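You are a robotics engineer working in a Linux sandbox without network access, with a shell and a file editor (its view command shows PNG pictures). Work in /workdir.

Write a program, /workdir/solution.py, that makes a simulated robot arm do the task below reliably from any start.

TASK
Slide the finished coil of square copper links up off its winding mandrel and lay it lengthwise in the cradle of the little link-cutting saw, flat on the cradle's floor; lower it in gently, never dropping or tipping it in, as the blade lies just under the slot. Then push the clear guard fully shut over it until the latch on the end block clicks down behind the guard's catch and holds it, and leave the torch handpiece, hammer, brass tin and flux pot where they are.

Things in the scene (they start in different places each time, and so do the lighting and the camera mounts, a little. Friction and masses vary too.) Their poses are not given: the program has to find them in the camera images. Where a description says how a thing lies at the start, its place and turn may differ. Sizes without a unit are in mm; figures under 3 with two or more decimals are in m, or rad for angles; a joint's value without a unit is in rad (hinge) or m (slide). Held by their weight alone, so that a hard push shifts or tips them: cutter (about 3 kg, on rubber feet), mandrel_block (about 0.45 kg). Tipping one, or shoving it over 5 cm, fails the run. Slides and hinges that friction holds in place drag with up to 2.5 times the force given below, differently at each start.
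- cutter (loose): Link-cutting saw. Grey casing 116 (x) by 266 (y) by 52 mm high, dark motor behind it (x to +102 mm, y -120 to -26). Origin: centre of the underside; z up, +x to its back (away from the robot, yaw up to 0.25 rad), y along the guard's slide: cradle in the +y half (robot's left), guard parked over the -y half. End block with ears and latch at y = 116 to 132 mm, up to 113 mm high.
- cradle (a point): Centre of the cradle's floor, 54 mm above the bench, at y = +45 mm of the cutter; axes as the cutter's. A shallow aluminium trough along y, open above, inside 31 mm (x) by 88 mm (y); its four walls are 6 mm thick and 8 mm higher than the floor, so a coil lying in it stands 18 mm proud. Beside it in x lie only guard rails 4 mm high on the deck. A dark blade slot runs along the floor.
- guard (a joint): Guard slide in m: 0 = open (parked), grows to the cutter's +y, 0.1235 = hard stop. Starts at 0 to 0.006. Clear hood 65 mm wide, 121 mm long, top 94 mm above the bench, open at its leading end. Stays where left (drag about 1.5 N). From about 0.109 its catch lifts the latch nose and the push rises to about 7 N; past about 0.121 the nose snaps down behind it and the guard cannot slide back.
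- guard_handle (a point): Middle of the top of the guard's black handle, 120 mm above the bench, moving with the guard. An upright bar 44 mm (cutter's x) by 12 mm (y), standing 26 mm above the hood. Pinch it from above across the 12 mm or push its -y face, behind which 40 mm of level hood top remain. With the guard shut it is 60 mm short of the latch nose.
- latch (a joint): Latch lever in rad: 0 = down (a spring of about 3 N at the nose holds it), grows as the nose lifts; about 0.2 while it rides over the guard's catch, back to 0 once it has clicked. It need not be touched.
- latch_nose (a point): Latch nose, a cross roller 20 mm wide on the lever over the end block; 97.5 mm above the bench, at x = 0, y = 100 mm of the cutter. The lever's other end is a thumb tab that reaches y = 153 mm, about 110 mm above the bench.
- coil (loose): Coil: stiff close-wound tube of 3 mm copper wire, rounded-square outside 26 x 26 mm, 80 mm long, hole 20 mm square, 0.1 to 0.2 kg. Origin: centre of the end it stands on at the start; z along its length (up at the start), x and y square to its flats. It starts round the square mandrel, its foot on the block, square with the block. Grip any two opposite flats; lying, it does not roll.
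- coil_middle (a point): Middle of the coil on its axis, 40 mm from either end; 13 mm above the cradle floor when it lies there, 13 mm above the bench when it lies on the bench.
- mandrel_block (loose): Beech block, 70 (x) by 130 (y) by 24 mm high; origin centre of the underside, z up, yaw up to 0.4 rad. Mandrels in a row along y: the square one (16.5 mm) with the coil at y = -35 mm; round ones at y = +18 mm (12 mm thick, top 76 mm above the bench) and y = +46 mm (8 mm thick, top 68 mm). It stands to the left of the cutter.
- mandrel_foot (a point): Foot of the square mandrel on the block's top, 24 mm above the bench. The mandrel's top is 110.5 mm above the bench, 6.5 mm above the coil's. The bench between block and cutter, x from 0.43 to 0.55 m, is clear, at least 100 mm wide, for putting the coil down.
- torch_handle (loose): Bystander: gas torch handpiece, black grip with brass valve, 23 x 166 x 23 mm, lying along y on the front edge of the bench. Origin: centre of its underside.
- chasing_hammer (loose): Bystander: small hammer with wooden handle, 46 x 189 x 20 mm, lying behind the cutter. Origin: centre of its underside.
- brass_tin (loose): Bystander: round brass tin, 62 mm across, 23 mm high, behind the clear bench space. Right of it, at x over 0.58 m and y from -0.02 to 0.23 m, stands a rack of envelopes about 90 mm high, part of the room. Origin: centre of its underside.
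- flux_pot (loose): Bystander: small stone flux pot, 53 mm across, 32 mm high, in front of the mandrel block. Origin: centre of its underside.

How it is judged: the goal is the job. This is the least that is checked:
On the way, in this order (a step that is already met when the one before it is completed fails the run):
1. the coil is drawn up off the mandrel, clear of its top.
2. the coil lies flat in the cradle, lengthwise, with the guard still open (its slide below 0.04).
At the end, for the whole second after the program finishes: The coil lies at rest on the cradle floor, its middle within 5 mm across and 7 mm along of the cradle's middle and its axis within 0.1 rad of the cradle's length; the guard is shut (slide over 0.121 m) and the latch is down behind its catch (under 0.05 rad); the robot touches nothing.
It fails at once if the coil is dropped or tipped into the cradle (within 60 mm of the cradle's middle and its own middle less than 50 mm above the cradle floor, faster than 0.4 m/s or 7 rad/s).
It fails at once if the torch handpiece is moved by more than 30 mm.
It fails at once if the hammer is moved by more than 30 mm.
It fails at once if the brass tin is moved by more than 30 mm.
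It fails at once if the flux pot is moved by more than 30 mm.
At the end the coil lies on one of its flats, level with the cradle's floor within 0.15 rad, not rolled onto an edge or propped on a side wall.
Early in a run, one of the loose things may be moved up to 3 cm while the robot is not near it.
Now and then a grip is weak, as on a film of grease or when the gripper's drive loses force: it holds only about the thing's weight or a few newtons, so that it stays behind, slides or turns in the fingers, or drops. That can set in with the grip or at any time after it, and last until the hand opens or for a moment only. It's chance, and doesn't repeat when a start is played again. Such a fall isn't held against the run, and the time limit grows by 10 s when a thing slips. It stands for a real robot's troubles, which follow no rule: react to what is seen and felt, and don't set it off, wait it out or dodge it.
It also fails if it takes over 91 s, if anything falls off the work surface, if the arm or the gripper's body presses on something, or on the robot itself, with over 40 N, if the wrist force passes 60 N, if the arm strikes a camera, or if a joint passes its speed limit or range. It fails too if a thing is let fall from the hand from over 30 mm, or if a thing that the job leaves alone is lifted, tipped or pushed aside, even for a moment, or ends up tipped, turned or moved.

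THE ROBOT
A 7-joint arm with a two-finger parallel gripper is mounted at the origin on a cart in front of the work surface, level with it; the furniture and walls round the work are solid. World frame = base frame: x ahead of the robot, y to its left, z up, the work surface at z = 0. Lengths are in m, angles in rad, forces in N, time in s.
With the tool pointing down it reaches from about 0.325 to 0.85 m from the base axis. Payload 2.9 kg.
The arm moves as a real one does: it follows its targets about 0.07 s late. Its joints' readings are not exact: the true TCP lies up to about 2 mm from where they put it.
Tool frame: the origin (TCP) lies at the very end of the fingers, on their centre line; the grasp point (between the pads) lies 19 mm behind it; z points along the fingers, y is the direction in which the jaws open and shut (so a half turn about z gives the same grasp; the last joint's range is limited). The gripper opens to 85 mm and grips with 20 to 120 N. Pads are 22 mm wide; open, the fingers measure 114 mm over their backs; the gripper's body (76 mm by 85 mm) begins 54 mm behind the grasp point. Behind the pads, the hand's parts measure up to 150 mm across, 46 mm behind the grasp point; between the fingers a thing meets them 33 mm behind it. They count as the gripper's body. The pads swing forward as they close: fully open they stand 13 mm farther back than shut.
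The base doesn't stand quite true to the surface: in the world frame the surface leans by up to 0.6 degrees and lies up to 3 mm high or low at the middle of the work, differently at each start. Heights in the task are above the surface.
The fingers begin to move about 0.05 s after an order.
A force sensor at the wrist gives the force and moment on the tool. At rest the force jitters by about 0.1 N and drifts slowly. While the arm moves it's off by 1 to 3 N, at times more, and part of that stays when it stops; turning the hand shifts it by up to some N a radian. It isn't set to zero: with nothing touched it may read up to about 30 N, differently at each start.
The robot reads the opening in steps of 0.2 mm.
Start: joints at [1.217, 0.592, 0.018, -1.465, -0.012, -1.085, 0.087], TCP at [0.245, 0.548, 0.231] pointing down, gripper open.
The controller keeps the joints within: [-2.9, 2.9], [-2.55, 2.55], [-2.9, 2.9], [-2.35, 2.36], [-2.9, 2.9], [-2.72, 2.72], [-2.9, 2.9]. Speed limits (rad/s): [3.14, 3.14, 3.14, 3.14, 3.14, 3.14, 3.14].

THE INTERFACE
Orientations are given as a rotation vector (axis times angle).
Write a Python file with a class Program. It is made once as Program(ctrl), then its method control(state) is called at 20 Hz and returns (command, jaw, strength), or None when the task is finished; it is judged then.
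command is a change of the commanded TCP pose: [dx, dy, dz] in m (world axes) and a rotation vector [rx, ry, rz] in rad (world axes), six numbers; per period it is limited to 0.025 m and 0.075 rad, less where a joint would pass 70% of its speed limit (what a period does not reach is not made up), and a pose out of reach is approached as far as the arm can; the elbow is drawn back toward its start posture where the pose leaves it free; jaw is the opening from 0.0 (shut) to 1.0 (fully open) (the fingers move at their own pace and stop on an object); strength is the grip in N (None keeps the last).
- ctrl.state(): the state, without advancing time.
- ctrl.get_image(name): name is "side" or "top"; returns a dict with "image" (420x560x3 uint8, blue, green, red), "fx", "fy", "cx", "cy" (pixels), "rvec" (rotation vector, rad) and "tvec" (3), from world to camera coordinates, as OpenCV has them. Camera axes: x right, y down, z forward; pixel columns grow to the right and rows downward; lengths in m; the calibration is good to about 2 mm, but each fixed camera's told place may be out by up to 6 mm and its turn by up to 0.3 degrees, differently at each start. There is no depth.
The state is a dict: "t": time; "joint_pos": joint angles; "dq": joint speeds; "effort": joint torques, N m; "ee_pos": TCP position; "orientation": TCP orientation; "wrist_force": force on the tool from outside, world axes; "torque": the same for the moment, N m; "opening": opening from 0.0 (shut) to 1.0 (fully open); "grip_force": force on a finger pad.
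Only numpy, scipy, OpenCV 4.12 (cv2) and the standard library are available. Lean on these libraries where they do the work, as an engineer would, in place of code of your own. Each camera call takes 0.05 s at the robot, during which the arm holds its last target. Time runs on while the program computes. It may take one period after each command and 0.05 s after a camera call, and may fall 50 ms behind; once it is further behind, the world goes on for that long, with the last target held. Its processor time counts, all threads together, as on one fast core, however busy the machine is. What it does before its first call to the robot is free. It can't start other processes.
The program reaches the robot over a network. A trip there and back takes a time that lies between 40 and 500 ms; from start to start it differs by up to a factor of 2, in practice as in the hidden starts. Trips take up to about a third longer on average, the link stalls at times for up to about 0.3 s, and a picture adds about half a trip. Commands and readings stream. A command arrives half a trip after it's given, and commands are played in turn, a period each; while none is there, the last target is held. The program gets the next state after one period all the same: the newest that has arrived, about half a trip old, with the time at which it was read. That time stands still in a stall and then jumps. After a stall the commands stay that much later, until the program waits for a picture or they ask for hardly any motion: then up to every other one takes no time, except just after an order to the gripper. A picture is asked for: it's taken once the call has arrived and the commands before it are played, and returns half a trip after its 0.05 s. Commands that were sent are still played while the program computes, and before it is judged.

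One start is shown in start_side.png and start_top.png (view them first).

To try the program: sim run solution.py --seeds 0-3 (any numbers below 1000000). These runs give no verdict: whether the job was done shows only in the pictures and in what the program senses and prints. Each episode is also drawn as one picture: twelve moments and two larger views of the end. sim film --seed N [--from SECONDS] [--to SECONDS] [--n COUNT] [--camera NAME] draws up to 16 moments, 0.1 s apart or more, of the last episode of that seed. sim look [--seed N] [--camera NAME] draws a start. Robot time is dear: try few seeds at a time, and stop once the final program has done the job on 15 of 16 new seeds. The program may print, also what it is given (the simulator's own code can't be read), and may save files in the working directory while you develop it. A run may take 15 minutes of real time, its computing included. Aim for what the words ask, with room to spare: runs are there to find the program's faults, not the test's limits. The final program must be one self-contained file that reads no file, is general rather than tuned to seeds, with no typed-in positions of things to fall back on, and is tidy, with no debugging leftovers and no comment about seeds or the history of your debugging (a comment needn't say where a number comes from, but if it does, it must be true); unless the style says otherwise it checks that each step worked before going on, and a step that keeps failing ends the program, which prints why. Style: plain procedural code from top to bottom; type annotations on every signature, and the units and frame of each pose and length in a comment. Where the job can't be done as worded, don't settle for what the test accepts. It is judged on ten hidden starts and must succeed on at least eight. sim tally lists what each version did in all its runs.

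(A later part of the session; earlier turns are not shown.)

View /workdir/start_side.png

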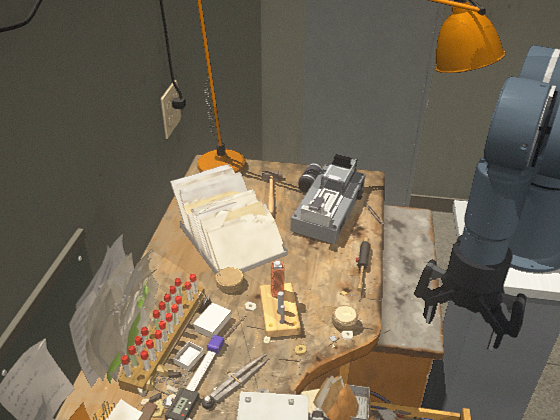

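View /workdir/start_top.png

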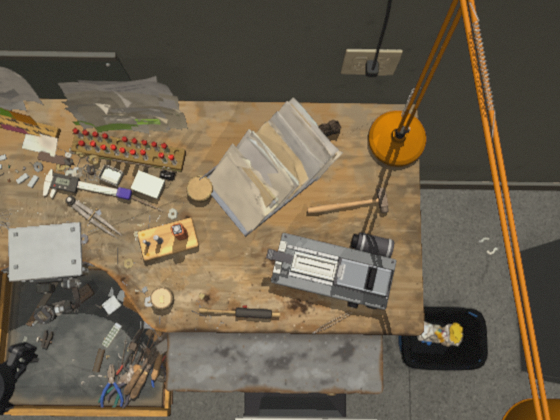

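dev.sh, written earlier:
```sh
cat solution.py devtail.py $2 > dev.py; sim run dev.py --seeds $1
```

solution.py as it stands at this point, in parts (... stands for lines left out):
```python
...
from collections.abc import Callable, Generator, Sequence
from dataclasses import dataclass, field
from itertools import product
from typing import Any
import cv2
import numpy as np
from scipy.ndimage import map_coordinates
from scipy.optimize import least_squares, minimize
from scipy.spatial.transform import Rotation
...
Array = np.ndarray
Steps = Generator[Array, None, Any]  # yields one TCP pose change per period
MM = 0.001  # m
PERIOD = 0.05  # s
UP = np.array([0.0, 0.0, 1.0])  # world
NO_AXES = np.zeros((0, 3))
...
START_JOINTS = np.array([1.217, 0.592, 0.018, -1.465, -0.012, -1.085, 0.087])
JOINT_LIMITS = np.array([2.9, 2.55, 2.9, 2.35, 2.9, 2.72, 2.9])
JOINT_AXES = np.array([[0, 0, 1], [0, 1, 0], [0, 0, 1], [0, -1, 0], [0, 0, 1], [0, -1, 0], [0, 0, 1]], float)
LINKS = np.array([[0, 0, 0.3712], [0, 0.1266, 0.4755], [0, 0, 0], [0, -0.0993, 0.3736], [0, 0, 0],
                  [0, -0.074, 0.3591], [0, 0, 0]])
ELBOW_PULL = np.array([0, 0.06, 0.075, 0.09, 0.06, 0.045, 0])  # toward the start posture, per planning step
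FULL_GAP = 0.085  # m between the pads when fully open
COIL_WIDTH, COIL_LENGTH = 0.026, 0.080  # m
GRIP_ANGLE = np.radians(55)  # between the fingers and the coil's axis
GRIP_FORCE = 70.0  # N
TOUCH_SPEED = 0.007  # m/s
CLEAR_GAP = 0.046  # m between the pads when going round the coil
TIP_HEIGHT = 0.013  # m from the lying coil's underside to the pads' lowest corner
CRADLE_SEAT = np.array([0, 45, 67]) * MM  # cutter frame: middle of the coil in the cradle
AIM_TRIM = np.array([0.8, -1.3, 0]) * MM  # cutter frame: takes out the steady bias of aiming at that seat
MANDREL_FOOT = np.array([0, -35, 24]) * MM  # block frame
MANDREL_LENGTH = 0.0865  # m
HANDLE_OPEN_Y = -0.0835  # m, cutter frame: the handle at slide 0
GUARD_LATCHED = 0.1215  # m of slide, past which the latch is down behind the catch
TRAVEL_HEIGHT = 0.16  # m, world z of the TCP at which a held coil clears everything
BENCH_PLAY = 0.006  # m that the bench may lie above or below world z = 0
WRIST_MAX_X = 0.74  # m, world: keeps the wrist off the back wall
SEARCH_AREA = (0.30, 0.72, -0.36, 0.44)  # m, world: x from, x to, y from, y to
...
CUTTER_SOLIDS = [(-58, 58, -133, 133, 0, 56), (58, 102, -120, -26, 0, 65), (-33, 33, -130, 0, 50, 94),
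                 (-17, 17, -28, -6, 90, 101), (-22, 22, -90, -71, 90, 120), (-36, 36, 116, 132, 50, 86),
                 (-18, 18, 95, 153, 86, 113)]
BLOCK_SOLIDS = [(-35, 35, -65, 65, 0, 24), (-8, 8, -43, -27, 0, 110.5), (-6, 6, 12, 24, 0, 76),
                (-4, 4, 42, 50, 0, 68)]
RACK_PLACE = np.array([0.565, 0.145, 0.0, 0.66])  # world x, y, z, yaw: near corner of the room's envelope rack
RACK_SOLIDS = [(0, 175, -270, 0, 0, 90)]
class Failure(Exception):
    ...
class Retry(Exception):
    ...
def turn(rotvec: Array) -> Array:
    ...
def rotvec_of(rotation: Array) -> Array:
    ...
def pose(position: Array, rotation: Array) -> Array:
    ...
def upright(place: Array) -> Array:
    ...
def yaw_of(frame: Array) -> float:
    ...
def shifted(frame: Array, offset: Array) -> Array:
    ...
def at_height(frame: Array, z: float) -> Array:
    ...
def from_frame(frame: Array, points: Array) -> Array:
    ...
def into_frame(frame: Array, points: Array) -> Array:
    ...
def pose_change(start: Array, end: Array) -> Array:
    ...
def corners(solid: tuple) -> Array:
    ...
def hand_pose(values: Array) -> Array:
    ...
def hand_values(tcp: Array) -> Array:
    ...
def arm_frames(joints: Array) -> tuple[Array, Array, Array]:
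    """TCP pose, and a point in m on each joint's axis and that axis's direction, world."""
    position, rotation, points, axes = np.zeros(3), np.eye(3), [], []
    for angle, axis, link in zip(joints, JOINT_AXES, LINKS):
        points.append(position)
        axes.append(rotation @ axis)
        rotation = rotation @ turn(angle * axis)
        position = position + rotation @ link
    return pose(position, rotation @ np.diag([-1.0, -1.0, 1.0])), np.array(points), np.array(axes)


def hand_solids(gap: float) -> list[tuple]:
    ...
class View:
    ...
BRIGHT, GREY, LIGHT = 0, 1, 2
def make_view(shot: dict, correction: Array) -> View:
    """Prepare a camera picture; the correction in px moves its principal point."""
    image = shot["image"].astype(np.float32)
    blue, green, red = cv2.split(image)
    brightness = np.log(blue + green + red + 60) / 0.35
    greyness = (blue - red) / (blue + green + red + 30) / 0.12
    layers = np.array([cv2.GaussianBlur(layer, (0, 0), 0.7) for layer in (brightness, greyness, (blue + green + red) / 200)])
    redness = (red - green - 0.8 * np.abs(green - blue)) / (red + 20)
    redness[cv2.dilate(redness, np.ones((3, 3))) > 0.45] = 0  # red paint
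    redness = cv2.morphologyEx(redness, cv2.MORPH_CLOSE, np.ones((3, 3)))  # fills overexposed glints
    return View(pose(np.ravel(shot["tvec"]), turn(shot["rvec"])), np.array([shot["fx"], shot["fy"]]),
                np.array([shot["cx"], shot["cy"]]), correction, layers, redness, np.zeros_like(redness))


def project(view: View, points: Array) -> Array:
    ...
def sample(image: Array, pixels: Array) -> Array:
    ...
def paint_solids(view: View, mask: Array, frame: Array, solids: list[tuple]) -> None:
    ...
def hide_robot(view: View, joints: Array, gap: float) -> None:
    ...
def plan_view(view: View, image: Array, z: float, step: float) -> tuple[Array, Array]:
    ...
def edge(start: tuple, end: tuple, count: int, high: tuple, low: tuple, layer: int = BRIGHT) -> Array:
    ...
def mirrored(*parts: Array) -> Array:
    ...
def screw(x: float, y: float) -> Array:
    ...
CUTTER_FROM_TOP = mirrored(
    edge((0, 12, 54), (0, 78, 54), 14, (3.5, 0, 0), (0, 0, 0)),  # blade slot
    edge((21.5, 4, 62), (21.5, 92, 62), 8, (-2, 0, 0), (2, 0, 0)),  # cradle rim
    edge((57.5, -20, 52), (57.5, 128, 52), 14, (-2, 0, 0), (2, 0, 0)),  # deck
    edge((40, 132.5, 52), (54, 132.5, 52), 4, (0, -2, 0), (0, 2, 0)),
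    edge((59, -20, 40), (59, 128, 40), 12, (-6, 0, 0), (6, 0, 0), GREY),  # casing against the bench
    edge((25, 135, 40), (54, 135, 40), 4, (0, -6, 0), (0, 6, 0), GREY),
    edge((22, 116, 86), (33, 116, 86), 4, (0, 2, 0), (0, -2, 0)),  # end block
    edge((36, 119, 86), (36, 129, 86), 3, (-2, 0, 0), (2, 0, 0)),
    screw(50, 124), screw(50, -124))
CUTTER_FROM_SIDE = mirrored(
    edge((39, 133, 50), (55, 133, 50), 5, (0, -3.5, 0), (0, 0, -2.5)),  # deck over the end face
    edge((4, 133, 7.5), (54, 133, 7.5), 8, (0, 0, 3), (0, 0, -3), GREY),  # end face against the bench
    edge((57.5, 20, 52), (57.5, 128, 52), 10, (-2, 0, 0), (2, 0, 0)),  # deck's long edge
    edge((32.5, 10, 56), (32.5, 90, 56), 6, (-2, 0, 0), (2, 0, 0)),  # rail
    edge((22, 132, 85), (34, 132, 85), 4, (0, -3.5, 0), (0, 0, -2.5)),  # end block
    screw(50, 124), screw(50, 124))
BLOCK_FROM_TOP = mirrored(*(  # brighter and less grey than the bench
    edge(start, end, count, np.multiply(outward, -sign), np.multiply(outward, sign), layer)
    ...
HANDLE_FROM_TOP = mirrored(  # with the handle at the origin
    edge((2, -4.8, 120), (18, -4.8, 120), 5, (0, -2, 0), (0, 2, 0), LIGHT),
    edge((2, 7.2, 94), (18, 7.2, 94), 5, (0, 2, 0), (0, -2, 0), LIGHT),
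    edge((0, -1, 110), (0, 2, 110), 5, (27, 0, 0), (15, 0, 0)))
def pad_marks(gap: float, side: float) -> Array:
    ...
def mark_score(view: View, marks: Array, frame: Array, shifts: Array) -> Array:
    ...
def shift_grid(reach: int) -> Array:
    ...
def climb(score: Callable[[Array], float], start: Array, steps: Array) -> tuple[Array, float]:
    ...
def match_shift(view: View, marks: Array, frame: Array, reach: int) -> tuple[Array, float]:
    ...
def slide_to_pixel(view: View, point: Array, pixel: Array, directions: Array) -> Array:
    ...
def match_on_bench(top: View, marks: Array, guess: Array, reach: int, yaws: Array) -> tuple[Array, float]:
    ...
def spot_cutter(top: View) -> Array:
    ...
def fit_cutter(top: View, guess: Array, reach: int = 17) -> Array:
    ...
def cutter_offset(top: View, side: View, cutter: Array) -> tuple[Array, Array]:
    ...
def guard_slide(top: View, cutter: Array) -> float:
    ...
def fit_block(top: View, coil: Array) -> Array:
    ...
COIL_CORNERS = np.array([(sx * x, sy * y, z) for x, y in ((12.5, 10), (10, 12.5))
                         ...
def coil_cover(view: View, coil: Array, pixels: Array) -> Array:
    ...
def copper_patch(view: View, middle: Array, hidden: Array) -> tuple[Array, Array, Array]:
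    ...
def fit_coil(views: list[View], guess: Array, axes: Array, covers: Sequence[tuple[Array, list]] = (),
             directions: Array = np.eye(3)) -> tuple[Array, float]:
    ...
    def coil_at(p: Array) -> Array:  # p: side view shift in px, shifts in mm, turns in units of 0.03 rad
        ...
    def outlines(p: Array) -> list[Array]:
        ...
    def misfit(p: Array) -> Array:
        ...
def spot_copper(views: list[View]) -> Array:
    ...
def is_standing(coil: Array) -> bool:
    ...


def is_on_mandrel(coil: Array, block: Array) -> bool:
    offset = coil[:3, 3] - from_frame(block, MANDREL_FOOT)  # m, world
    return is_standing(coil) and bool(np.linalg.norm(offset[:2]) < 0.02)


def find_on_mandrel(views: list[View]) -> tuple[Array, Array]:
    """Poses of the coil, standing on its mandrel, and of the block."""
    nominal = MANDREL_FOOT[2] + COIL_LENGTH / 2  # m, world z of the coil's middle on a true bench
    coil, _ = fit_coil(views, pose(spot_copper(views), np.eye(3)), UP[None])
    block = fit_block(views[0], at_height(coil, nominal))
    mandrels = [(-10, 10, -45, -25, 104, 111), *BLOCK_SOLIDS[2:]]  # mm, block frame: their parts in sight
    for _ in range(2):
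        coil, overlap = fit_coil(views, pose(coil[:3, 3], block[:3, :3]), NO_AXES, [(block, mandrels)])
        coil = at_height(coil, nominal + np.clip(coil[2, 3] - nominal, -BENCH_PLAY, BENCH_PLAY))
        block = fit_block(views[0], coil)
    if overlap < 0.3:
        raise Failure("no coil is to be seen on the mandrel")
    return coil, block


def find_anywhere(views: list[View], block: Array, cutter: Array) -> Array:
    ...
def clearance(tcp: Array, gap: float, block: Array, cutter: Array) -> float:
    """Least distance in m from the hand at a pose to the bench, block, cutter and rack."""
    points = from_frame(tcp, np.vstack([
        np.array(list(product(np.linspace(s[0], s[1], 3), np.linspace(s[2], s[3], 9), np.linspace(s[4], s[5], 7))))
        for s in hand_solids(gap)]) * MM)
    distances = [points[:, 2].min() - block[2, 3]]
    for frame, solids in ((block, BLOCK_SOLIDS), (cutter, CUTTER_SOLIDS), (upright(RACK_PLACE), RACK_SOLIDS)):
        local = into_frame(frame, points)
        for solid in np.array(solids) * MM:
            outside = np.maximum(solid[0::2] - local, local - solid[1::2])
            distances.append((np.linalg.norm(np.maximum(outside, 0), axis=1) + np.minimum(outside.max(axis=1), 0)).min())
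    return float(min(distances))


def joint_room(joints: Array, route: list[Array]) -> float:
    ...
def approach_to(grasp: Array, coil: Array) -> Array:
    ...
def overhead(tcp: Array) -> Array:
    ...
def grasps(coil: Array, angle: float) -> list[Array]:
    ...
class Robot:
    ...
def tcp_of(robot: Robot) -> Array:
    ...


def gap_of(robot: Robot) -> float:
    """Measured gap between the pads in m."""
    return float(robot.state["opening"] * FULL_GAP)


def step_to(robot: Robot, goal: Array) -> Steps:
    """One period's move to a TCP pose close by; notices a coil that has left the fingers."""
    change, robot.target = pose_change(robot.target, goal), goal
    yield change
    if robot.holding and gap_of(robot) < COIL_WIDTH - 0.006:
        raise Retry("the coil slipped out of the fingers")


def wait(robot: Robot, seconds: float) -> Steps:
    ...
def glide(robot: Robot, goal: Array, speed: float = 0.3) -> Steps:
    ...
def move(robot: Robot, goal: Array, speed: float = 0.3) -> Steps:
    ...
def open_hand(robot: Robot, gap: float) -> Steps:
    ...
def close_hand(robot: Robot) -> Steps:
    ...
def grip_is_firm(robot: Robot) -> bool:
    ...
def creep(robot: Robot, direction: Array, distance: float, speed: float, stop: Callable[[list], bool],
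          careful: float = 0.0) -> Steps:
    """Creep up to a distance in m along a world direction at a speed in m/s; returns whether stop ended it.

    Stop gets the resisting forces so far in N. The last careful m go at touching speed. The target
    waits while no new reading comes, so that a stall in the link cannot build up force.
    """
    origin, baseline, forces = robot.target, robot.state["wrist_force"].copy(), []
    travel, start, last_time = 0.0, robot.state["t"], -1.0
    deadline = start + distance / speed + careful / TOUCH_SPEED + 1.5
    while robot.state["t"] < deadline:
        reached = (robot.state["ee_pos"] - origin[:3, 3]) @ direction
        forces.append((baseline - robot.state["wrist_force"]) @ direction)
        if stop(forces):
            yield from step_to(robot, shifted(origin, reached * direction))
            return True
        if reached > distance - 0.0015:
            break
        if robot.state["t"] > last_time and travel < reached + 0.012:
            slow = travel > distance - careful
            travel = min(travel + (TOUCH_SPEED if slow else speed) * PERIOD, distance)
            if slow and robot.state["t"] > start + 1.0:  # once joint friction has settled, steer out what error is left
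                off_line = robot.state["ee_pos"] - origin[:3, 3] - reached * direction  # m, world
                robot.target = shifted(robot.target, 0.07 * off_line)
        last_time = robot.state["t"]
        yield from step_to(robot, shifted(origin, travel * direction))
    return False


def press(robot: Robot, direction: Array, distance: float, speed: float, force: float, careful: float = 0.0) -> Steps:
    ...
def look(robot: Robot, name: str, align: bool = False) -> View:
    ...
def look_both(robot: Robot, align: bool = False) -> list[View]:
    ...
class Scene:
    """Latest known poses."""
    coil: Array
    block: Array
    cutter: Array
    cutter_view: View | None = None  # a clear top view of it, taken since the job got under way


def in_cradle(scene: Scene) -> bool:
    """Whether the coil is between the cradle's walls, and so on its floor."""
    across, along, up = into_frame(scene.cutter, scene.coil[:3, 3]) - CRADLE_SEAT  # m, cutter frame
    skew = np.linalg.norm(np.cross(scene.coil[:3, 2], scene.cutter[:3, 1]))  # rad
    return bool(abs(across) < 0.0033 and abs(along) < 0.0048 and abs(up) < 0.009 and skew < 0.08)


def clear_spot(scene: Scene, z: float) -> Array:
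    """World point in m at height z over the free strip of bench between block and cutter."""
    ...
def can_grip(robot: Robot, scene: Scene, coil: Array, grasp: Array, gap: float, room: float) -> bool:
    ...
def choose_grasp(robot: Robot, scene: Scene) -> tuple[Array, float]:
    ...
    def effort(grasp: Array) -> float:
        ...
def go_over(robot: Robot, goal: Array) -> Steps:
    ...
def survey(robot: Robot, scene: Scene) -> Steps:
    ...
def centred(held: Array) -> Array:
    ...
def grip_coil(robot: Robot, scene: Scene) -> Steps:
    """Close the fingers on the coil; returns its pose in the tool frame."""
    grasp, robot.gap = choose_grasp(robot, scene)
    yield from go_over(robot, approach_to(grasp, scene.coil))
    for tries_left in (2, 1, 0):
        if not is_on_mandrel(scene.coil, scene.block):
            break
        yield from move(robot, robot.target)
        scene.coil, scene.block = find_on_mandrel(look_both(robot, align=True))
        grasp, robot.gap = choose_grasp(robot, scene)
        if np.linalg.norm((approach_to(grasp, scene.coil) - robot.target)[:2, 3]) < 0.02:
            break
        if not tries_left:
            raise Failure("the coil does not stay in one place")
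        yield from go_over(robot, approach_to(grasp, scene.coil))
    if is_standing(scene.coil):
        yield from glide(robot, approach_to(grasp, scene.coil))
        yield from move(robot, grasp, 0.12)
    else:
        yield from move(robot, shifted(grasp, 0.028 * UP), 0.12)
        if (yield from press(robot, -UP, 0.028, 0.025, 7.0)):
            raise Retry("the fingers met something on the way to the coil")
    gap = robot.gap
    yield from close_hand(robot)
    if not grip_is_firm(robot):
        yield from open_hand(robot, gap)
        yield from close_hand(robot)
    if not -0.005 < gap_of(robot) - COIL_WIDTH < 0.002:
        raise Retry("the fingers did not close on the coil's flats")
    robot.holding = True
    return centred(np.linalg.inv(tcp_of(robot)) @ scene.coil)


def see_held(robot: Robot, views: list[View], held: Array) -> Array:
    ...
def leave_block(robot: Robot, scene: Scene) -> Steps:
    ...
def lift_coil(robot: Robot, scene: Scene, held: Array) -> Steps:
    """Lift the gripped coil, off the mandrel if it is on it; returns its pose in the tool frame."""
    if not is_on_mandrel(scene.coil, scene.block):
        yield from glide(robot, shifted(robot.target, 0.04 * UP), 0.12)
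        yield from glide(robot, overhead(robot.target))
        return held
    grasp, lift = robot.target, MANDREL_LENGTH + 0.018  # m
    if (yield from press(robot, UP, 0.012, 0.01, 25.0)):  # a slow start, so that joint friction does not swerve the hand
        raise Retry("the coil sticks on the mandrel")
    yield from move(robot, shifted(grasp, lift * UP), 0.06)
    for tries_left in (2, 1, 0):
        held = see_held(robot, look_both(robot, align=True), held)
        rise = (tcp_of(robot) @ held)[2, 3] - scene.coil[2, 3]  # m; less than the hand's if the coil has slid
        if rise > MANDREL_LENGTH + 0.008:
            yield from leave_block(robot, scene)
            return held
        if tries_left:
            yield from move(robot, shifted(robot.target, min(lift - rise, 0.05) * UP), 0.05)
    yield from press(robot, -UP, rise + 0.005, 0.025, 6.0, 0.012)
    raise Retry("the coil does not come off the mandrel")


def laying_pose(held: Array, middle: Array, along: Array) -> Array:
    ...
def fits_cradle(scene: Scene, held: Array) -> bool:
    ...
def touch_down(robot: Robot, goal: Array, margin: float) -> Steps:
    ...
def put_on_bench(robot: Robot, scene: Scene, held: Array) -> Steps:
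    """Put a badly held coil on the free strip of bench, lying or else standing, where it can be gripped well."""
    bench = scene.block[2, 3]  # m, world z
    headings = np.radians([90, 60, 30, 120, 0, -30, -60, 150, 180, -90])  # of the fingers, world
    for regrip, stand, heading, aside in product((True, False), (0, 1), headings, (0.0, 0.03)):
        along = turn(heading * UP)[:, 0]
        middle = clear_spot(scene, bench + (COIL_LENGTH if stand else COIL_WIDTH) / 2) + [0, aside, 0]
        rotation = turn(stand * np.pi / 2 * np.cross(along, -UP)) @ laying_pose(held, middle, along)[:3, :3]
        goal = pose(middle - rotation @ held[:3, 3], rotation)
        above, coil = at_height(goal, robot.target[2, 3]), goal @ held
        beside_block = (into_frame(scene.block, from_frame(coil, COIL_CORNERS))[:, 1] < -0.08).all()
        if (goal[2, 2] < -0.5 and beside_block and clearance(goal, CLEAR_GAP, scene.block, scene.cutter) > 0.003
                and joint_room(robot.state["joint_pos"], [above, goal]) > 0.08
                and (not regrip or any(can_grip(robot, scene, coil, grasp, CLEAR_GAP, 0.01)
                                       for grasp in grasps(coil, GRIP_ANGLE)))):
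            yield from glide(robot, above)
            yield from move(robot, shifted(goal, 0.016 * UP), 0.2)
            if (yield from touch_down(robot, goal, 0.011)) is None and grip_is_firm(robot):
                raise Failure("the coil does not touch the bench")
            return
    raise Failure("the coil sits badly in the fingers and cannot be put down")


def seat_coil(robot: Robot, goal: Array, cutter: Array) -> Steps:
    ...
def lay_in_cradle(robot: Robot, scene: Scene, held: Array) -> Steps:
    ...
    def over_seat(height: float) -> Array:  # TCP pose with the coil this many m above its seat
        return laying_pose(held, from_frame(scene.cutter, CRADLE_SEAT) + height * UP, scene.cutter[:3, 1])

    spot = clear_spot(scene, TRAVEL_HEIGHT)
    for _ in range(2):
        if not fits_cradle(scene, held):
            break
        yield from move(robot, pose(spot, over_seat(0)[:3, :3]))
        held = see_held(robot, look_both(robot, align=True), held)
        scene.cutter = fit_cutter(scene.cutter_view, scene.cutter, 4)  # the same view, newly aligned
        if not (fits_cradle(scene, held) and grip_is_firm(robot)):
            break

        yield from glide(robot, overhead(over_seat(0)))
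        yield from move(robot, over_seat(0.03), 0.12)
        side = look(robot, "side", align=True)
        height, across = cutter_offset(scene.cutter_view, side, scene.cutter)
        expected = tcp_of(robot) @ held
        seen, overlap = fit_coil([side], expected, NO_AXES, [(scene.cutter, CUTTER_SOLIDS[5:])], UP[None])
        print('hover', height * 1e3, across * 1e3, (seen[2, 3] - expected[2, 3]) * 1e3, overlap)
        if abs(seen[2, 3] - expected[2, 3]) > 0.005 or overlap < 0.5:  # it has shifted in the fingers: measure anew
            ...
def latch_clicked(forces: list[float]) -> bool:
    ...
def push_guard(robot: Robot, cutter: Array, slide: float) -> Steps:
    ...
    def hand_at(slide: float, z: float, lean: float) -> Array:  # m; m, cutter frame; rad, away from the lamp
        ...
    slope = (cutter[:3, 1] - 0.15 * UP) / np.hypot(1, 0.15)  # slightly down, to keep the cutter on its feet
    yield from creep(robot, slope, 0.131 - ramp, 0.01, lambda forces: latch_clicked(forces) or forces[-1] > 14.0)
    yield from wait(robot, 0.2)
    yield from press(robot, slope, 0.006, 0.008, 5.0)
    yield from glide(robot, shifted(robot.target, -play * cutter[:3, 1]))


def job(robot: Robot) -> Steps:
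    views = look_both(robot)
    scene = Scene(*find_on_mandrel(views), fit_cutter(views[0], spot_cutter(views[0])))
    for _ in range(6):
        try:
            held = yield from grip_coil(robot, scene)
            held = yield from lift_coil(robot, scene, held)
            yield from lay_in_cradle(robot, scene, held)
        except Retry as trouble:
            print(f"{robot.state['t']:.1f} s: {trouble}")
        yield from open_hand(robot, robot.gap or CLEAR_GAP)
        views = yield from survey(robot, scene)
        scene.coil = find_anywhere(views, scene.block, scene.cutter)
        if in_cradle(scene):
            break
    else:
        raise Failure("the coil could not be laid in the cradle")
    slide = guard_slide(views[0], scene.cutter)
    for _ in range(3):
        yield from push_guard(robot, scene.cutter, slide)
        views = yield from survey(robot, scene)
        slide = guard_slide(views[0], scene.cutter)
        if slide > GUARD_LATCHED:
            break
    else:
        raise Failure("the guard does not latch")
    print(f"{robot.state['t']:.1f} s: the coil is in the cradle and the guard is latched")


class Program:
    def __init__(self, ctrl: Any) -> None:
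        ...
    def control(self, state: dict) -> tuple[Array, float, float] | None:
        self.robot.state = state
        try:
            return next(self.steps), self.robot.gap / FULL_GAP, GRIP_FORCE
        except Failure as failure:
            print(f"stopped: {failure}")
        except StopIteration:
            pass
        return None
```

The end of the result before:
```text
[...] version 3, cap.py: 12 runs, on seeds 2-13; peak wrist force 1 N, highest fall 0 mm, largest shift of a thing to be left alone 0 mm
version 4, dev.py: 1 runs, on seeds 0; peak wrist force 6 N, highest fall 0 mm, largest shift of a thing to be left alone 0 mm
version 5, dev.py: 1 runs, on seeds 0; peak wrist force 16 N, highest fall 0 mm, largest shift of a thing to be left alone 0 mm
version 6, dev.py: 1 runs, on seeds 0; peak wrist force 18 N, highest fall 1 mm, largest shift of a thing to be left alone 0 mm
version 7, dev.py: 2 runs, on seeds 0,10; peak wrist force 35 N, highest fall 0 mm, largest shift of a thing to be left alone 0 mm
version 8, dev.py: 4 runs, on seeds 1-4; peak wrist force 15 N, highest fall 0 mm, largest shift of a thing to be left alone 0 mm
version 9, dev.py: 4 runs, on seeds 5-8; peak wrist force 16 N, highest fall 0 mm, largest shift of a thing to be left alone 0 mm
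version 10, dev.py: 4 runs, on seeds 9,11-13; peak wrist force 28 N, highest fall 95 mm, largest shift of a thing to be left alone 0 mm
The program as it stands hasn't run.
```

```bash
cd /workdir && python - <<'E'
exec(open('ed.py').read())
rep("        print('hover', height * 1e3, across * 1e3, (seen[2, 3] - expected[2, 3]) * 1e3, overlap)\n","")
rep("""    layers = np.array([cv2.GaussianBlur(layer, (0, 0), 0.7) for layer in (brightness, greyness, (blue + green + red) / 200)])
""","""    light = (blue + green + red) / 200
    layers = np.array([cv2.GaussianBlur(layer, (0, 0), 0.7) for layer in (brightness, greyness, light)])
""")
rep("""            distances.append((np.linalg.norm(np.maximum(outside, 0), axis=1) + np.minimum(outside.max(axis=1), 0)).min())
""","""            signed = np.linalg.norm(np.maximum(outside, 0), axis=1) + np.minimum(outside.max(axis=1), 0)
            distances.append(signed.min())
""")
rep("""    if (yield from press(robot, UP, 0.012, 0.01, 25.0)):  # a slow start, so that joint friction does not swerve the hand
""","""    if (yield from press(robot, UP, 0.012, 0.01, 25.0)):  # slow at first, or joint friction swerves the hand
""")
rep("""            if slow and robot.state["t"] > start + 1.0:  # once joint friction has settled, steer out what error is left
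""","""            if slow and robot.state["t"] > start + 1.0:  # once joint friction has settled, steer back onto the line
""")
rep("""        return pose(position, rotation @ np.diag([-1.0, -1.0, 1.0])), np.array(points), np.array(axes)""" if False else "def find_on_mandrel(","def find_on_mandrel(")
save()
E
awk 'length>120{print FILENAME":"NR}' solution.py; python -m pyflakes solution.py 2>&1 | head; sed -n 476,484p solution.py
echo "_wrap('cutter_offset', lambda a, r: '%s %s' % (r[0]*1e3, r[1]*1e3) + _o())" >> devtail.py
bash dev.sh 11-13 inj.py
```

```text

def is_on_mandrel(coil: Array, block: Array) -> bool:
    offset = coil[:3, 3] - from_frame(block, MANDREL_FOOT)  # m, world
    return is_standing(coil) and bool(np.linalg.norm(offset[:2]) < 0.02)


def find_on_mandrel(views: list[View]) -> tuple[Array, Array]:
    """Poses of the coil, standing on its mandrel, and of the block."""
    nominal = MANDREL_FOOT[2] + COIL_LENGTH / 2  # m, world z of the coil's middle on a true bench
seed 11: ran (45.9 s, 2.16 s of it while the program computed)
  peaks (forces smoothed over 0.04 s; joint_speed as a share of its limit): {'wrist_N': 12.61, 'joint_speed': 0.7}
  printed:
      0.4 find_on_mandrel [534.  286.1  62.2] -0.243 | 0.55 b0.38 0.76 b0.38 0.76 b0.38
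      0.4 fit_cutter [ 426.  -105.9    0. ] -0.147 | b0.46
      0.4 choose_grasp [532.5 280.   56.2] lean [ 53.4 -13.2] spin 1.33 gap 0.046
      6.3 find_on_mandrel [543.  290.6  63.9] -0.237 | [2.1 4.3]:0.73 [-3.9 -1.7]:0.83 0.59 b0.34 0.78 b0.34 0.78 b0.34
      6.3 choose_grasp [541.5 284.5  57.9] lean [ 53.5 -12.9] spin 1.33 gap 0.046
      8.8 grip_coil [7.8 0.  0.3] ang 55.1 gap 23.9 F 72
     10.0 creep False [544.9 284.3  68.7]
     13.0 see_held [8.1 0.  0.8] ang 55.1 | [ 0.3 -0.4]:0.69 [ 0.1 -0.1]:0.43 0.85 0.85
     14.8 fit_cutter [426.3 -75.1   0. ] -0.148 | b0.44
     20.7 see_held [ 7.6 -0.   2.4] ang 55.1 | [-0.3 -0.1]:0.66 [-0.5 -0.5]:0.84 0.86 0.86
     20.7 fit_cutter [426.1 -75.7   0. ] -0.148 | b0.44
     23.5 cutter_offset [ 0.5 -0.2 -6. ] [-0.8  0.1  0. ] | [0.2 0.9]:0.79 [-0.1  2. ]:0.34
     27.0 creep True [433.8 -27.6  67.4]
     27.0 touch_down 0.3 goal [433.8 -27.9  67.3] lean [34.6 -5.2] spin -1.72
     30.7 fit_cutter [426.6 -76.3  -6. ] -0.147 | 0.82 b0.35
     30.7 cutter_offset [ 0.  -0.  -0.4] [-0.5  0.1  0. ] | [0.2 0.2]:0.35
     30.7 find_anywhere [432.8 -30.8  64.8] axis [14.9 98.9  0. ] | 0.37 0.37 0.77 0.77 0.77 0.77 0.75
     30.7 in_cradle True [-0.5  0.9  4.2] | 
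     30.7 guard_slide 3.0
     35.4 creep False [ 414.4 -156.9   98.2]
     39.4 creep True [433.9 -28.2  95.8]
     40.6 creep True [433.6 -25.6  95.2]
     44.2 fit_cutter [426.6 -75.6  -6.4] -0.151 | b0.31
     44.2 cutter_offset [ 0.  -0.  -0.1] [-1.1  0.2  0. ] | [0.4 0.1]:0.31
     44.2 guard_slide 124.8
    44.2 s: the coil is in the cradle and the guard is latched
    log 80341
seed 12: ran (49.88 s, 2.42 s of it while the program computed)
  peaks (forces smoothed over 0.04 s; joint_speed as a share of its limit): {'wrist_N': 18.05, 'joint_speed': 0.63}
  printed:
      0.4 find_on_mandrel [547.8 271.7  67.1] -0.171 | 0.56 b0.30 0.78 b0.29 0.78 b0.29
      0.4 fit_cutter [449.2 -84.8   0. ] 0.140 | b0.40
      0.4 choose_grasp [541.6 272.8  61.1] lean [ -9.4 -54.2] spin -0.17 gap 0.046
      4.1 find_on_mandrel [549.  266.5  58.4] -0.169 | [-2.8 -0.1]:0.63 [-0.3 -1.1]:0.52 0.56 b0.26 0.78 b0.27 0.78 b0.27
      4.1 choose_grasp [542.8 267.5  52.4] lean [ -9.3 -54.2] spin -0.17 gap 0.046
      6.6 grip_coil [8.9 0.  1.1] ang 55.1 gap 23.9 F 72
      8.0 creep False [542.8 269.   63.3]
     11.0 see_held [10.8 -0.   0.5] ang 55.1 | [0.9 0.1]:0.66 [-0.2  0.2]:0.53 0.8 0.8
     11.9 INJECT drop [0.5 0.2 0.2]
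     12.5 fit_cutter [438.8 -79.8   0. ] 0.134 | b0.39
    13.2 s: the coil slipped out of the fingers
     15.5 fit_cutter [438.8 -79.8   0. ] 0.134 | b0.40
     15.5 cutter_offset [ 0.3 -0.2 -4.9] [0.9 0.1 0. ] | [-0.7  1.6]:0.38
     15.5 find_anywhere [524.3 135.9   9.9] axis [ 98.5 -17.2   0. ] | 0.27 0.29 0.83 0.83 0.22 0.83 0.83
     15.5 in_cradle False [113.3 157.5 -52.2] | 
     15.5 choose_grasp [530.2 134.8  16.2] lean [ -6.  -34.5] spin -0.17 gap 0.046
     20.6 creep False [530.2 134.9  16.6]
     21.2 grip_coil [-8.4 -0.   0.7] ang 54.9 gap 24.1 F 73
     26.4 see_held [-6.4  0.  -2.1] ang 54.9 | [ 1.9 -0.4]:0.52 [-0.7  0.9]:0.86 0.89 0.9
     26.4 fit_cutter [438.  -75.9  -4.9] 0.134 | b0.40
     29.2 cutter_offset [-0.4  0.2  6.5] [1.4 0.2 0. ] | [0.3 0.1]:0.83 [-0.2 -2.1]:0.37
     32.0 creep True [433.1 -25.5  69.8]
     32.0 touch_down -0.7 goal [433.1 -25.8  70.6] lean [34.8  4.7] spin 1.70
     35.8 fit_cutter [437.6 -75.3   1.6] 0.134 | 0.92 b0.32
     35.8 cutter_offset [-0.   0.   0.1] [ 1.4  0.2 -0. ] | [-0.6 -0.1]:0.38
     35.8 find_anywhere [431.5 -30.4  69.5] axis [-13.   99.1   0. ] | 0.39 0.39 0.21 0.85 0.85 0.85 0.85
     35.8 in_cradle True [-0.1  0.3  0.8] | 
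     35.8 guard_slide 6.0
     40.1 creep False [ 448.1 -153.1  106.5]
     43.8 creep True [428.4 -29.4 104.3]
     44.7 creep True [431.6 -27.  104.1]
     48.2 fit_cutter [437.9 -75.    1.7] 0.133 | b0.32
     48.2 cutter_offset [ 0.  -0.  -0.1] [1.5 0.2 0. ] | [-0.6  0. ]:0.35
     48.2 guard_slide 123.5
    48.2 s: the coil is in the cradle and the guard is latched
    log 63567
seed 13: ran (74.69 s, 4.1 s of it while the program computed)
  peaks (forces smoothed over 0.04 s; joint_speed as a share of its limit): {'wrist_N': 12.26, 'joint_speed': 0.55}
  printed:
      0.3 find_on_mandrel [611.9 264.7  64.9] 0.368 | 0.58 b0.33 0.8 b0.32 0.8 b0.32
      0.3 fit_cutter [ 504.8 -105.9    0. ] -0.228 | b0.42
      0.3 choose_grasp [604.6 261.9  57.5] lean [ 16.2 -42. ] spin 0.37 gap 0.046
      4.0 find_on_mandrel [609.4 265.1  62.1] 0.372 | [-0.  -1.3]:0.38 [ 2.2 -1.9]:0.47 0.58 b0.18 0.81 b0.18 0.81 b0.18
      4.0 choose_grasp [602.2 262.2  54.7] lean [ 16.3 -41.9] spin 0.37 gap 0.046
      6.3 grip_coil [ 7.8  0.  -0.4] ang 45.4 gap 23.9 F 72
      7.5 creep False [602.3 262.4  65.3]
      8.8 INJECT drop [0.6 0.3 0.1]
    9.5 s: the coil slipped out of the fingers
     11.9 fit_cutter [ 495.5 -132.9    0. ] -0.227 | b0.43
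     11.9 cutter_offset [ 0.6 -0.4 -5.8] [-0.3  0.1  0. ] | [-0.2  1.8]:0.40
     11.9 find_on_mandrel [610.4 268.2  61.9] 0.366 | 0.62 0.62 0.28 0.25 0.25 0.25 0.62 b0.33 0.8 b0.33 0.8 b0.33
     11.9 find_anywhere [610.4 268.2  61.9] axis [  0.   0. 100.] | 
     11.9 in_cradle False [ 21.1 371.8   0.6] | 
     11.9 choose_grasp [603.1 265.4  54.4] lean [ 16.1 -42. ] spin 0.37 gap 0.046
     15.7 find_on_mandrel [609.3 267.7  61.6] 0.369 | [-0.2 -0.5]:0.40 [-0.1 -0.1]:0.46 0.61 b0.18 0.81 b0.18 0.81 b0.18
     15.7 choose_grasp [602.1 264.9  54.2] lean [ 16.2 -42. ] spin 0.37 gap 0.046
     18.1 grip_coil [11.7  0.  -1. ] ang 45.0 gap 23.9 F 70
     19.3 creep False [602.2 265.1  64.9]
     22.4 see_held [13.1 -0.  -1.2] ang 45.0 | [0.5 0.7]:0.52 [-0.1  0. ]:0.56 0.89 0.88
     24.1 fit_cutter [ 496.4 -132.7   -5.8] -0.227 | b0.43
     31.7 creep True [494.1 121.2  18.2]
     31.7 touch_down -0.8 goal [493.7 121.4  19. ] lean [-22.5 -39. ] spin 2.62
     35.6 fit_cutter [ 496.5 -132.7   -5.8] -0.227 | b0.43
     35.6 cutter_offset [-0.1  0.   0.6] [-1.3  0.3  0. ] | [ 0.5 -0.1]:0.40
     35.6 find_anywhere [486.8 129.7  11.9] axis [ 86.5 -50.1   0. ] | 0.31 0.32 0.87 0.87 0.87 0.87 0.87
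     35.6 in_cradle False [-68.3 208.6 -49.9] | 
     35.6 choose_grasp [492.1 126.7  18.2] lean [-17.5 -30.3] spin -0.52 gap 0.046
     41.9 creep False [491.9 126.6  18.6]
     42.5 grip_coil [-9.  -0.   1.6] ang 55.0 gap 23.7 F 72
     47.8 see_held [-8.4  0.   0.3] ang 55.0 | [ 0.3 -0.7]:0.46 [-0.4  1.2]:0.84 0.88 0.88
     47.8 fit_cutter [ 494.9 -132.3   -5.2] -0.227 | b0.43
     51.0 cutter_offset [-0.6  0.3  5.6] [ 0.2 -0.   0. ] | [-0.1  0.5]:0.76 [ 0.2 -1.8]:0.38
     53.9 creep True [507.4 -83.2  71.8]
     53.9 touch_down -0.6 goal [506.6 -83.   72.5] lean [34.1 -7.9] spin 1.34
     57.6 fit_cutter [ 494.5 -131.5    0.3] -0.226 | 0.89 b0.36
     57.6 cutter_offset [-0.   0.   0.1] [-0.1  0.   0. ] | [ 0.1 -0. ]:0.40
     57.6 find_anywhere [504.1 -89.6  67.1] axis [23.  97.3  0. ] | 0.38 0.36 0.86 0.86 0.86 0.86 0.86
     57.6 in_cradle True [-0.  -2.  -0.3] | 
     57.6 guard_slide 1.5
     62.7 creep False [ 475.3 -212.   105.7]
     66.8 creep True [502.6 -84.3 103.9]
     69.3 creep False [506.3 -82.2 103.3]
     72.8 fit_cutter [ 494.4 -131.3    0.5] -0.226 | b0.33
     72.8 cutter_offset [-0.   0.   0.2] [ 0.1 -0.   0. ] | [-0.  -0.1]:0.36
     72.8 guard_slide 122.8
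    72.8 s: the coil is in the cradle and the guard is latched
    log 03639
seed 11 drawn, picture: /workdir/pics/film_35_11.png
seed 12 drawn, picture: /workdir/pics/film_35_12.png
seed 13 drawn, picture: /workdir/pics/film_35_13.png
3 run
```

View /workdir/pics/film_35_13.png

```bash
cd /workdir && cat tr.py; python tr.py 03639 62.5 70 4
```

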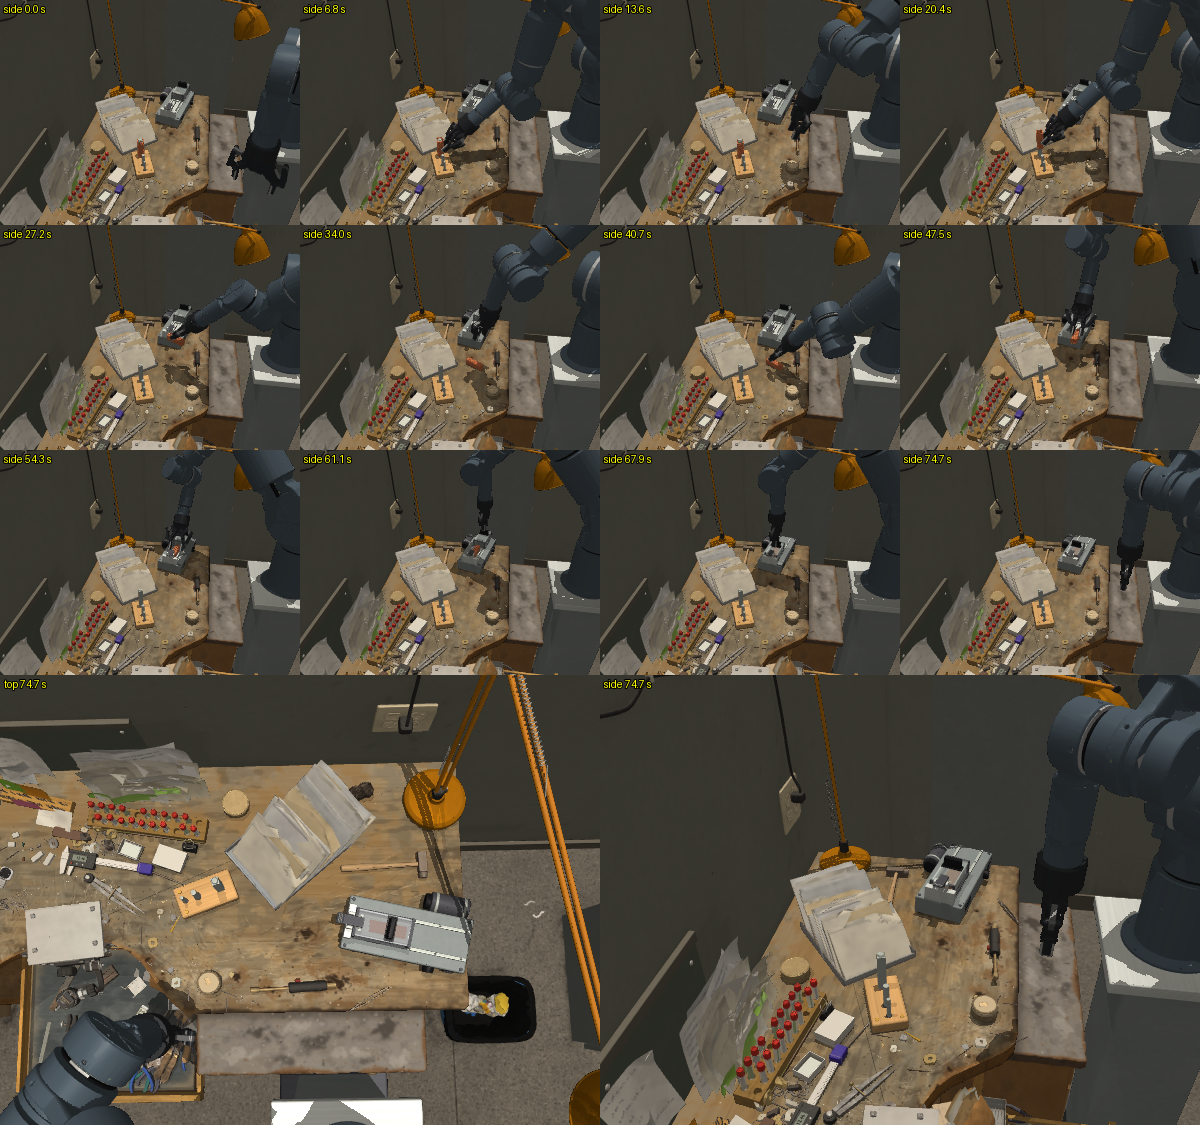

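```text
from util import *
import solution as S,sys
np.set_printoptions(precision=1,suppress=True,linewidth=200)
L=pickle.load(open('data/run_%s.pkl'%sys.argv[1],'rb'));a,b=map(float,sys.argv[2:4]);f0=None
for st,T,g in L['st'][::int(sys.argv[4]) if len(sys.argv)>4 else 1]:
    if a<=st['t']<=b:
        if f0 is None:f0=st['wrist_force']
        print('%.2f'%st['t'],T[:3,3]*1e3,'err',(st['ee_pos']-T[:3,3])*1e3,'F',st['wrist_force']-f0,'gap %.1f grip %.0f dq %.2f'%(st['opening']*85,st['grip_force'],abs(st['dq']).max()))
62.52 [ 475.8 -212.3  104.5] err [-0.6  0.3  5. ] F [0. 0. 0.] gap 34.0 grip 0 dq 0.06
62.72 [ 476.1 -211.3  104.5] err [-1.  -0.7  0.1] F [ 0.5 -0.1  0.1] gap 34.0 grip 0 dq 0.03
62.92 [ 477.9 -203.3  104.6] err [-3.1 -7.9 -1.2] F [-0.1 -0.3  0.2] gap 34.0 grip 0 dq 0.04
63.12 [ 481.1 -189.5  104.7] err [ -5.  -15.3  -4.2] F [-0.3 -0.8 -0.4] gap 34.0 grip 0 dq 0.08
63.32 [ 485.1 -171.9  104.8] err [ -4.5 -21.8  -1.7] F [-0.8 -3.9 -2.9] gap 34.0 grip 2 dq 0.10
63.52 [ 489.6 -152.7  105. ] err [ -4.9 -21.9  -0. ] F [-0.3 -4.  -3.4] gap 34.0 grip 2 dq 0.11
63.72 [ 493.8 -134.   105.2] err [ -4.7 -19.4   0.1] F [-0.8 -4.6 -1.9] gap 34.0 grip 2 dq 0.11
63.92 [ 497.5 -118.1  105.3] err [ -4.1 -16.2   0.2] F [-1.7 -3.1 -0.3] gap 34.0 grip 2 dq 0.10
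64.12 [ 500.1 -106.9  105.4] err [ -3.  -11.2   0.4] F [-1.1 -3.8  3.1] gap 34.0 grip 2 dq 0.08
64.32 [ 501.1 -102.7  105.5] err [-1.3 -4.   0.3] F [-1.  -3.5  3.4] gap 34.0 grip 2 dq 0.05
64.37 [ 501.1 -102.7  105.5] err [-1.  -2.1  0.3] F [-1.  -3.4  3.3] gap 34.0 grip 2 dq 0.04
64.72 [ 501.3 -101.8  105.3] err [-0.7 -0.4  0.3] F [-0.5 -3.9  1.9] gap 34.0 grip 2 dq 0.00
64.92 [501.7 -99.8 105. ] err [-1.2 -1.7  0.3] F [-0.1 -3.9  2.8] gap 34.0 grip 2 dq 0.02
65.12 [502.2 -97.9 104.7] err [-1.8 -2.4  0.1] F [ 0.9 -4.1  3.1] gap 34.0 grip 2 dq 0.03
65.32 [502.6 -96.  104.4] err [-2.1 -3.3  0.5] F [ 1.  -4.2 -2. ] gap 34.0 grip 2 dq 0.02
65.52 [503.1 -94.  104.1] err [-2.3 -3.5  0.9] F [ 0.5 -4.3 -1.2] gap 34.0 grip 2 dq 0.02
65.72 [503.5 -92.1 103.8] err [-2.3 -3.4  1.1] F [ 0.6 -4.1  0.5] gap 34.0 grip 2 dq 0.02
65.92 [503.9 -90.2 103.5] err [-2.5 -4.4  1.4] F [ 1.1 -8.  -0. ] gap 34.0 grip 3 dq 0.02
66.12 [504.4 -88.3 103.2] err [-2.5 -4.6  1.6] F [ 1.3 -8.4  0.8] gap 34.0 grip 4 dq 0.02
66.32 [504.8 -86.3 102.9] err [-2.5 -4.8  1.9] F [ 1.5 -8.5  2.4] gap 34.0 grip 4 dq 0.02
66.52 [505.3 -84.4 102.7] err [-2.6 -5.   2.2] F [ 1.5 -9.   3.6] gap 34.0 grip 4 dq 0.02
66.72 [505.7 -82.5 102.4] err [-2.6 -4.5  2.3] F [ 0.7 -5.9  4. ] gap 34.0 grip 2 dq 0.02
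66.92 [504.8 -86.4 103. ] err [-2.2  3.1  0.8] F [-0.1 -3.7 -1. ] gap 34.0 grip 1 dq 0.02
67.12 [505.1 -85.3 102.8] err [-1.1  2.8  1. ] F [-2.8 -3.5  0.8] gap 34.0 grip 2 dq 0.02
67.32 [505.4 -83.7 102.5] err [-0.7  1.2  1.1] F [-2.9 -2.6  1.5] gap 34.0 grip 1 dq 0.01
67.52 [505.8 -82.2 102.3] err [-1.1 -0.7  1.1] F [-2.4 -2.9  2.2] gap 34.0 grip 1 dq 0.01
67.72 [506.1 -80.6 102.1] err [-1.2 -2.2  1.2] F [-2.4 -3.4  2.5] gap 34.0 grip 2 dq 0.02
67.92 [506.1 -80.6 102.1] err [-0.9 -2.1  1.2] F [-2.6 -4.3  3.5] gap 34.0 grip 2 dq 0.02
68.12 [506.1 -80.6 102.1] err [-0.5 -2.   1.2] F [-2.5 -5.5  4.3] gap 34.0 grip 3 dq 0.01
68.32 [506.1 -80.6 102.1] err [-0.3 -1.9  1.2] F [-2.5 -6.   4.7] gap 34.0 grip 3 dq 0.01
68.52 [506.1 -80.6 102.1] err [-0.2 -1.8  1.2] F [-2.4 -6.4  4.6] gap 34.0 grip 3 dq 0.00
68.72 [506.1 -80.6 102.1] err [-0.1 -1.8  1.2] F [-2.3 -6.6  5. ] gap 34.0 grip 3 dq 0.00
68.92 [506.1 -80.6 102.1] err [-0.  -1.7  1.2] F [-2.2 -7.1  4.9] gap 34.0 grip 3 dq 0.00
69.12 [506.1 -80.6 102.1] err [ 0.1 -1.7  1.2] F [-2.1 -7.3  5.4] gap 34.0 grip 4 dq 0.00
69.32 [505.5 -83.4 102.1] err [0.8 1.1 1.2] F [-2.  -7.5  5.3] gap 34.0 grip 4 dq 0.00
69.52 [503.7 -91.4 102.1] err [2.8 9.1 1.1] F [-2.  -6.3  5.7] gap 34.0 grip 3 dq 0.06
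69.72 [503.7 -91.4 112.6] err [  0.4   2.2 -10.7] F [-0.8 -0.8  0.6] gap 34.0 grip 0 dq 0.05
69.92 [503.7 -91.4 129. ] err [ -2.2   1.7 -24.4] F [ 0.7 -0.3 -0.8] gap 34.0 grip 0 dq 0.26
```

```bash
cd /workdir && python - <<'E'
exec(open('ed.py').read())
rep('''def step_to(robot: Robot, goal: Array) -> Steps:''','''def report(robot: Robot, news: str) -> None:
    print(f"{robot.state['t']:.1f} s: {news}")


def step_to(robot: Robot, goal: Array) -> Steps:''')
rep('''    if not grip_is_firm(robot):
        yield from open_hand(robot, gap)
''','''    if not grip_is_firm(robot):
        report(robot, "the grip is weak; gripping again")
        yield from open_hand(robot, gap)
''')
rep('''        if rise > MANDREL_LENGTH + 0.008:
''','''        if rise > MANDREL_LENGTH + 0.008:
            report(robot, "the coil is off the mandrel")
''')
rep('''    bench = scene.block[2, 3]  # m, world z
''','''    report(robot, "putting the coil down to grip it anew")
    bench = scene.block[2, 3]  # m, world z
''')
rep('''            print(f"{robot.state['t']:.1f} s: {trouble}")
''','''            report(robot, str(trouble))
''')
rep('''def in_cradle(scene: Scene) -> bool:
    """Whether the coil is between the cradle's walls, and so on its floor."""
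    across, along, up = into_frame(scene.cutter, scene.coil[:3, 3]) - CRADLE_SEAT  # m, cutter frame
''','''def seat_offset(scene: Scene) -> Array:
    """Offset in m of the coil from its seat in the cradle, cutter frame."""
    return into_frame(scene.cutter, scene.coil[:3, 3]) - CRADLE_SEAT


def in_cradle(scene: Scene) -> bool:
    """Whether the coil is between the cradle's walls, and so on its floor."""
    across, along, up = seat_offset(scene)
''')
rep('''    slide = guard_slide(views[0], scene.cutter)
    for _ in range(3):
''','''    report(robot, f"the coil is in the cradle, {np.round(seat_offset(scene)[:2] / MM, 1)} mm from its middle")
    slide = guard_slide(views[0], scene.cutter)  # m
    for _ in range(3):
''')
rep('''    print(f"{robot.state['t']:.1f} s: the coil is in the cradle and the guard is latched")
''','''    report(robot, f"the guard is latched at a slide of {slide / MM:.1f} mm")
''')
rep('''            print(f"stopped: {failure}")''','''            report(self.robot, f"stopped: {failure}")''')
rep('''def job(robot: Robot) -> Steps:
''','''def job(robot: Robot) -> Steps:
    """The whole task, from the first look to the latched guard."""
''')
save()
E
awk 'length>120{print FILENAME":"NR}' solution.py
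python - <<'E'
import ast,re
src=open('/workdir/solution.py').read();t=ast.parse(src)
for n in ast.walk(t):
    if isinstance(n,ast.FunctionDef):
        if n.returns is None or any(a.annotation is None and a.arg!='self' for a in n.args.args): print('unannotated',n.name)
names=[n.name for n in t.body if isinstance(n,(ast.FunctionDef,ast.ClassDef))]+[x.id for n in t.body if isinstance(n,ast.Assign) for tg in n.targets for x in ast.walk(tg) if isinstance(x,ast.Name)]+[a.asname or a.name for n in t.body if isinstance(n,(ast.Import,ast.ImportFrom)) for a in n.names]
print([n for n in names if len(re.findall(r'\b%s\b'%n,src))<2])
E
sim run solution.py --seeds 100-103
```

```text
['Program']
seed 100: ran (38.95 s, 2.5 s of it while the program computed)
  peaks (forces smoothed over 0.04 s; joint_speed as a share of its limit): {'wrist_N': 11.33, 'joint_speed': 0.44}
  printed:
    10.7 s: the coil is off the mandrel
    24.9 s: the coil is in the cradle, [0.6 0.1] mm from its middle
    37.2 s: the guard is latched at a slide of 122.5 mm
seed 101: ran (41.55 s, 2.4 s of it while the program computed)
  peaks (forces smoothed over 0.04 s; joint_speed as a share of its limit): {'wrist_N': 13.9, 'joint_speed': 0.48}
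  printed:
    11.3 s: the coil is off the mandrel
    26.2 s: the coil is in the cradle, [-0.9 -1.1] mm from its middle
    39.9 s: the guard is latched at a slide of 123.8 mm
seed 102: ran (41.98 s, 2.28 s of it while the program computed)
  peaks (forces smoothed over 0.04 s; joint_speed as a share of its limit): {'wrist_N': 11.59, 'joint_speed': 0.53}
  printed:
    11.4 s: the coil is off the mandrel
    27.0 s: the coil is in the cradle, [ 0.6 -1.3] mm from its middle
    40.3 s: the guard is latched at a slide of 124.0 mm
seed 103: ran (39.69 s, 2.36 s of it while the program computed)
  peaks (forces smoothed over 0.04 s; joint_speed as a share of its limit): {'wrist_N': 12.41, 'joint_speed': 0.53}
  printed:
    10.3 s: the coil is off the mandrel
    25.6 s: the coil is in the cradle, [ 0.6 -0.6] mm from its middle
    38.1 s: the guard is latched at a slide of 123.0 mm
seed 100 drawn, picture: /workdir/pics/film_39_100.png
seed 101 drawn, picture: /workdir/pics/film_39_101.png
seed 102 drawn, picture: /workdir/pics/film_39_102.png
seed 103 drawn, picture: /workdir/pics/film_39_103.png
4 run
```

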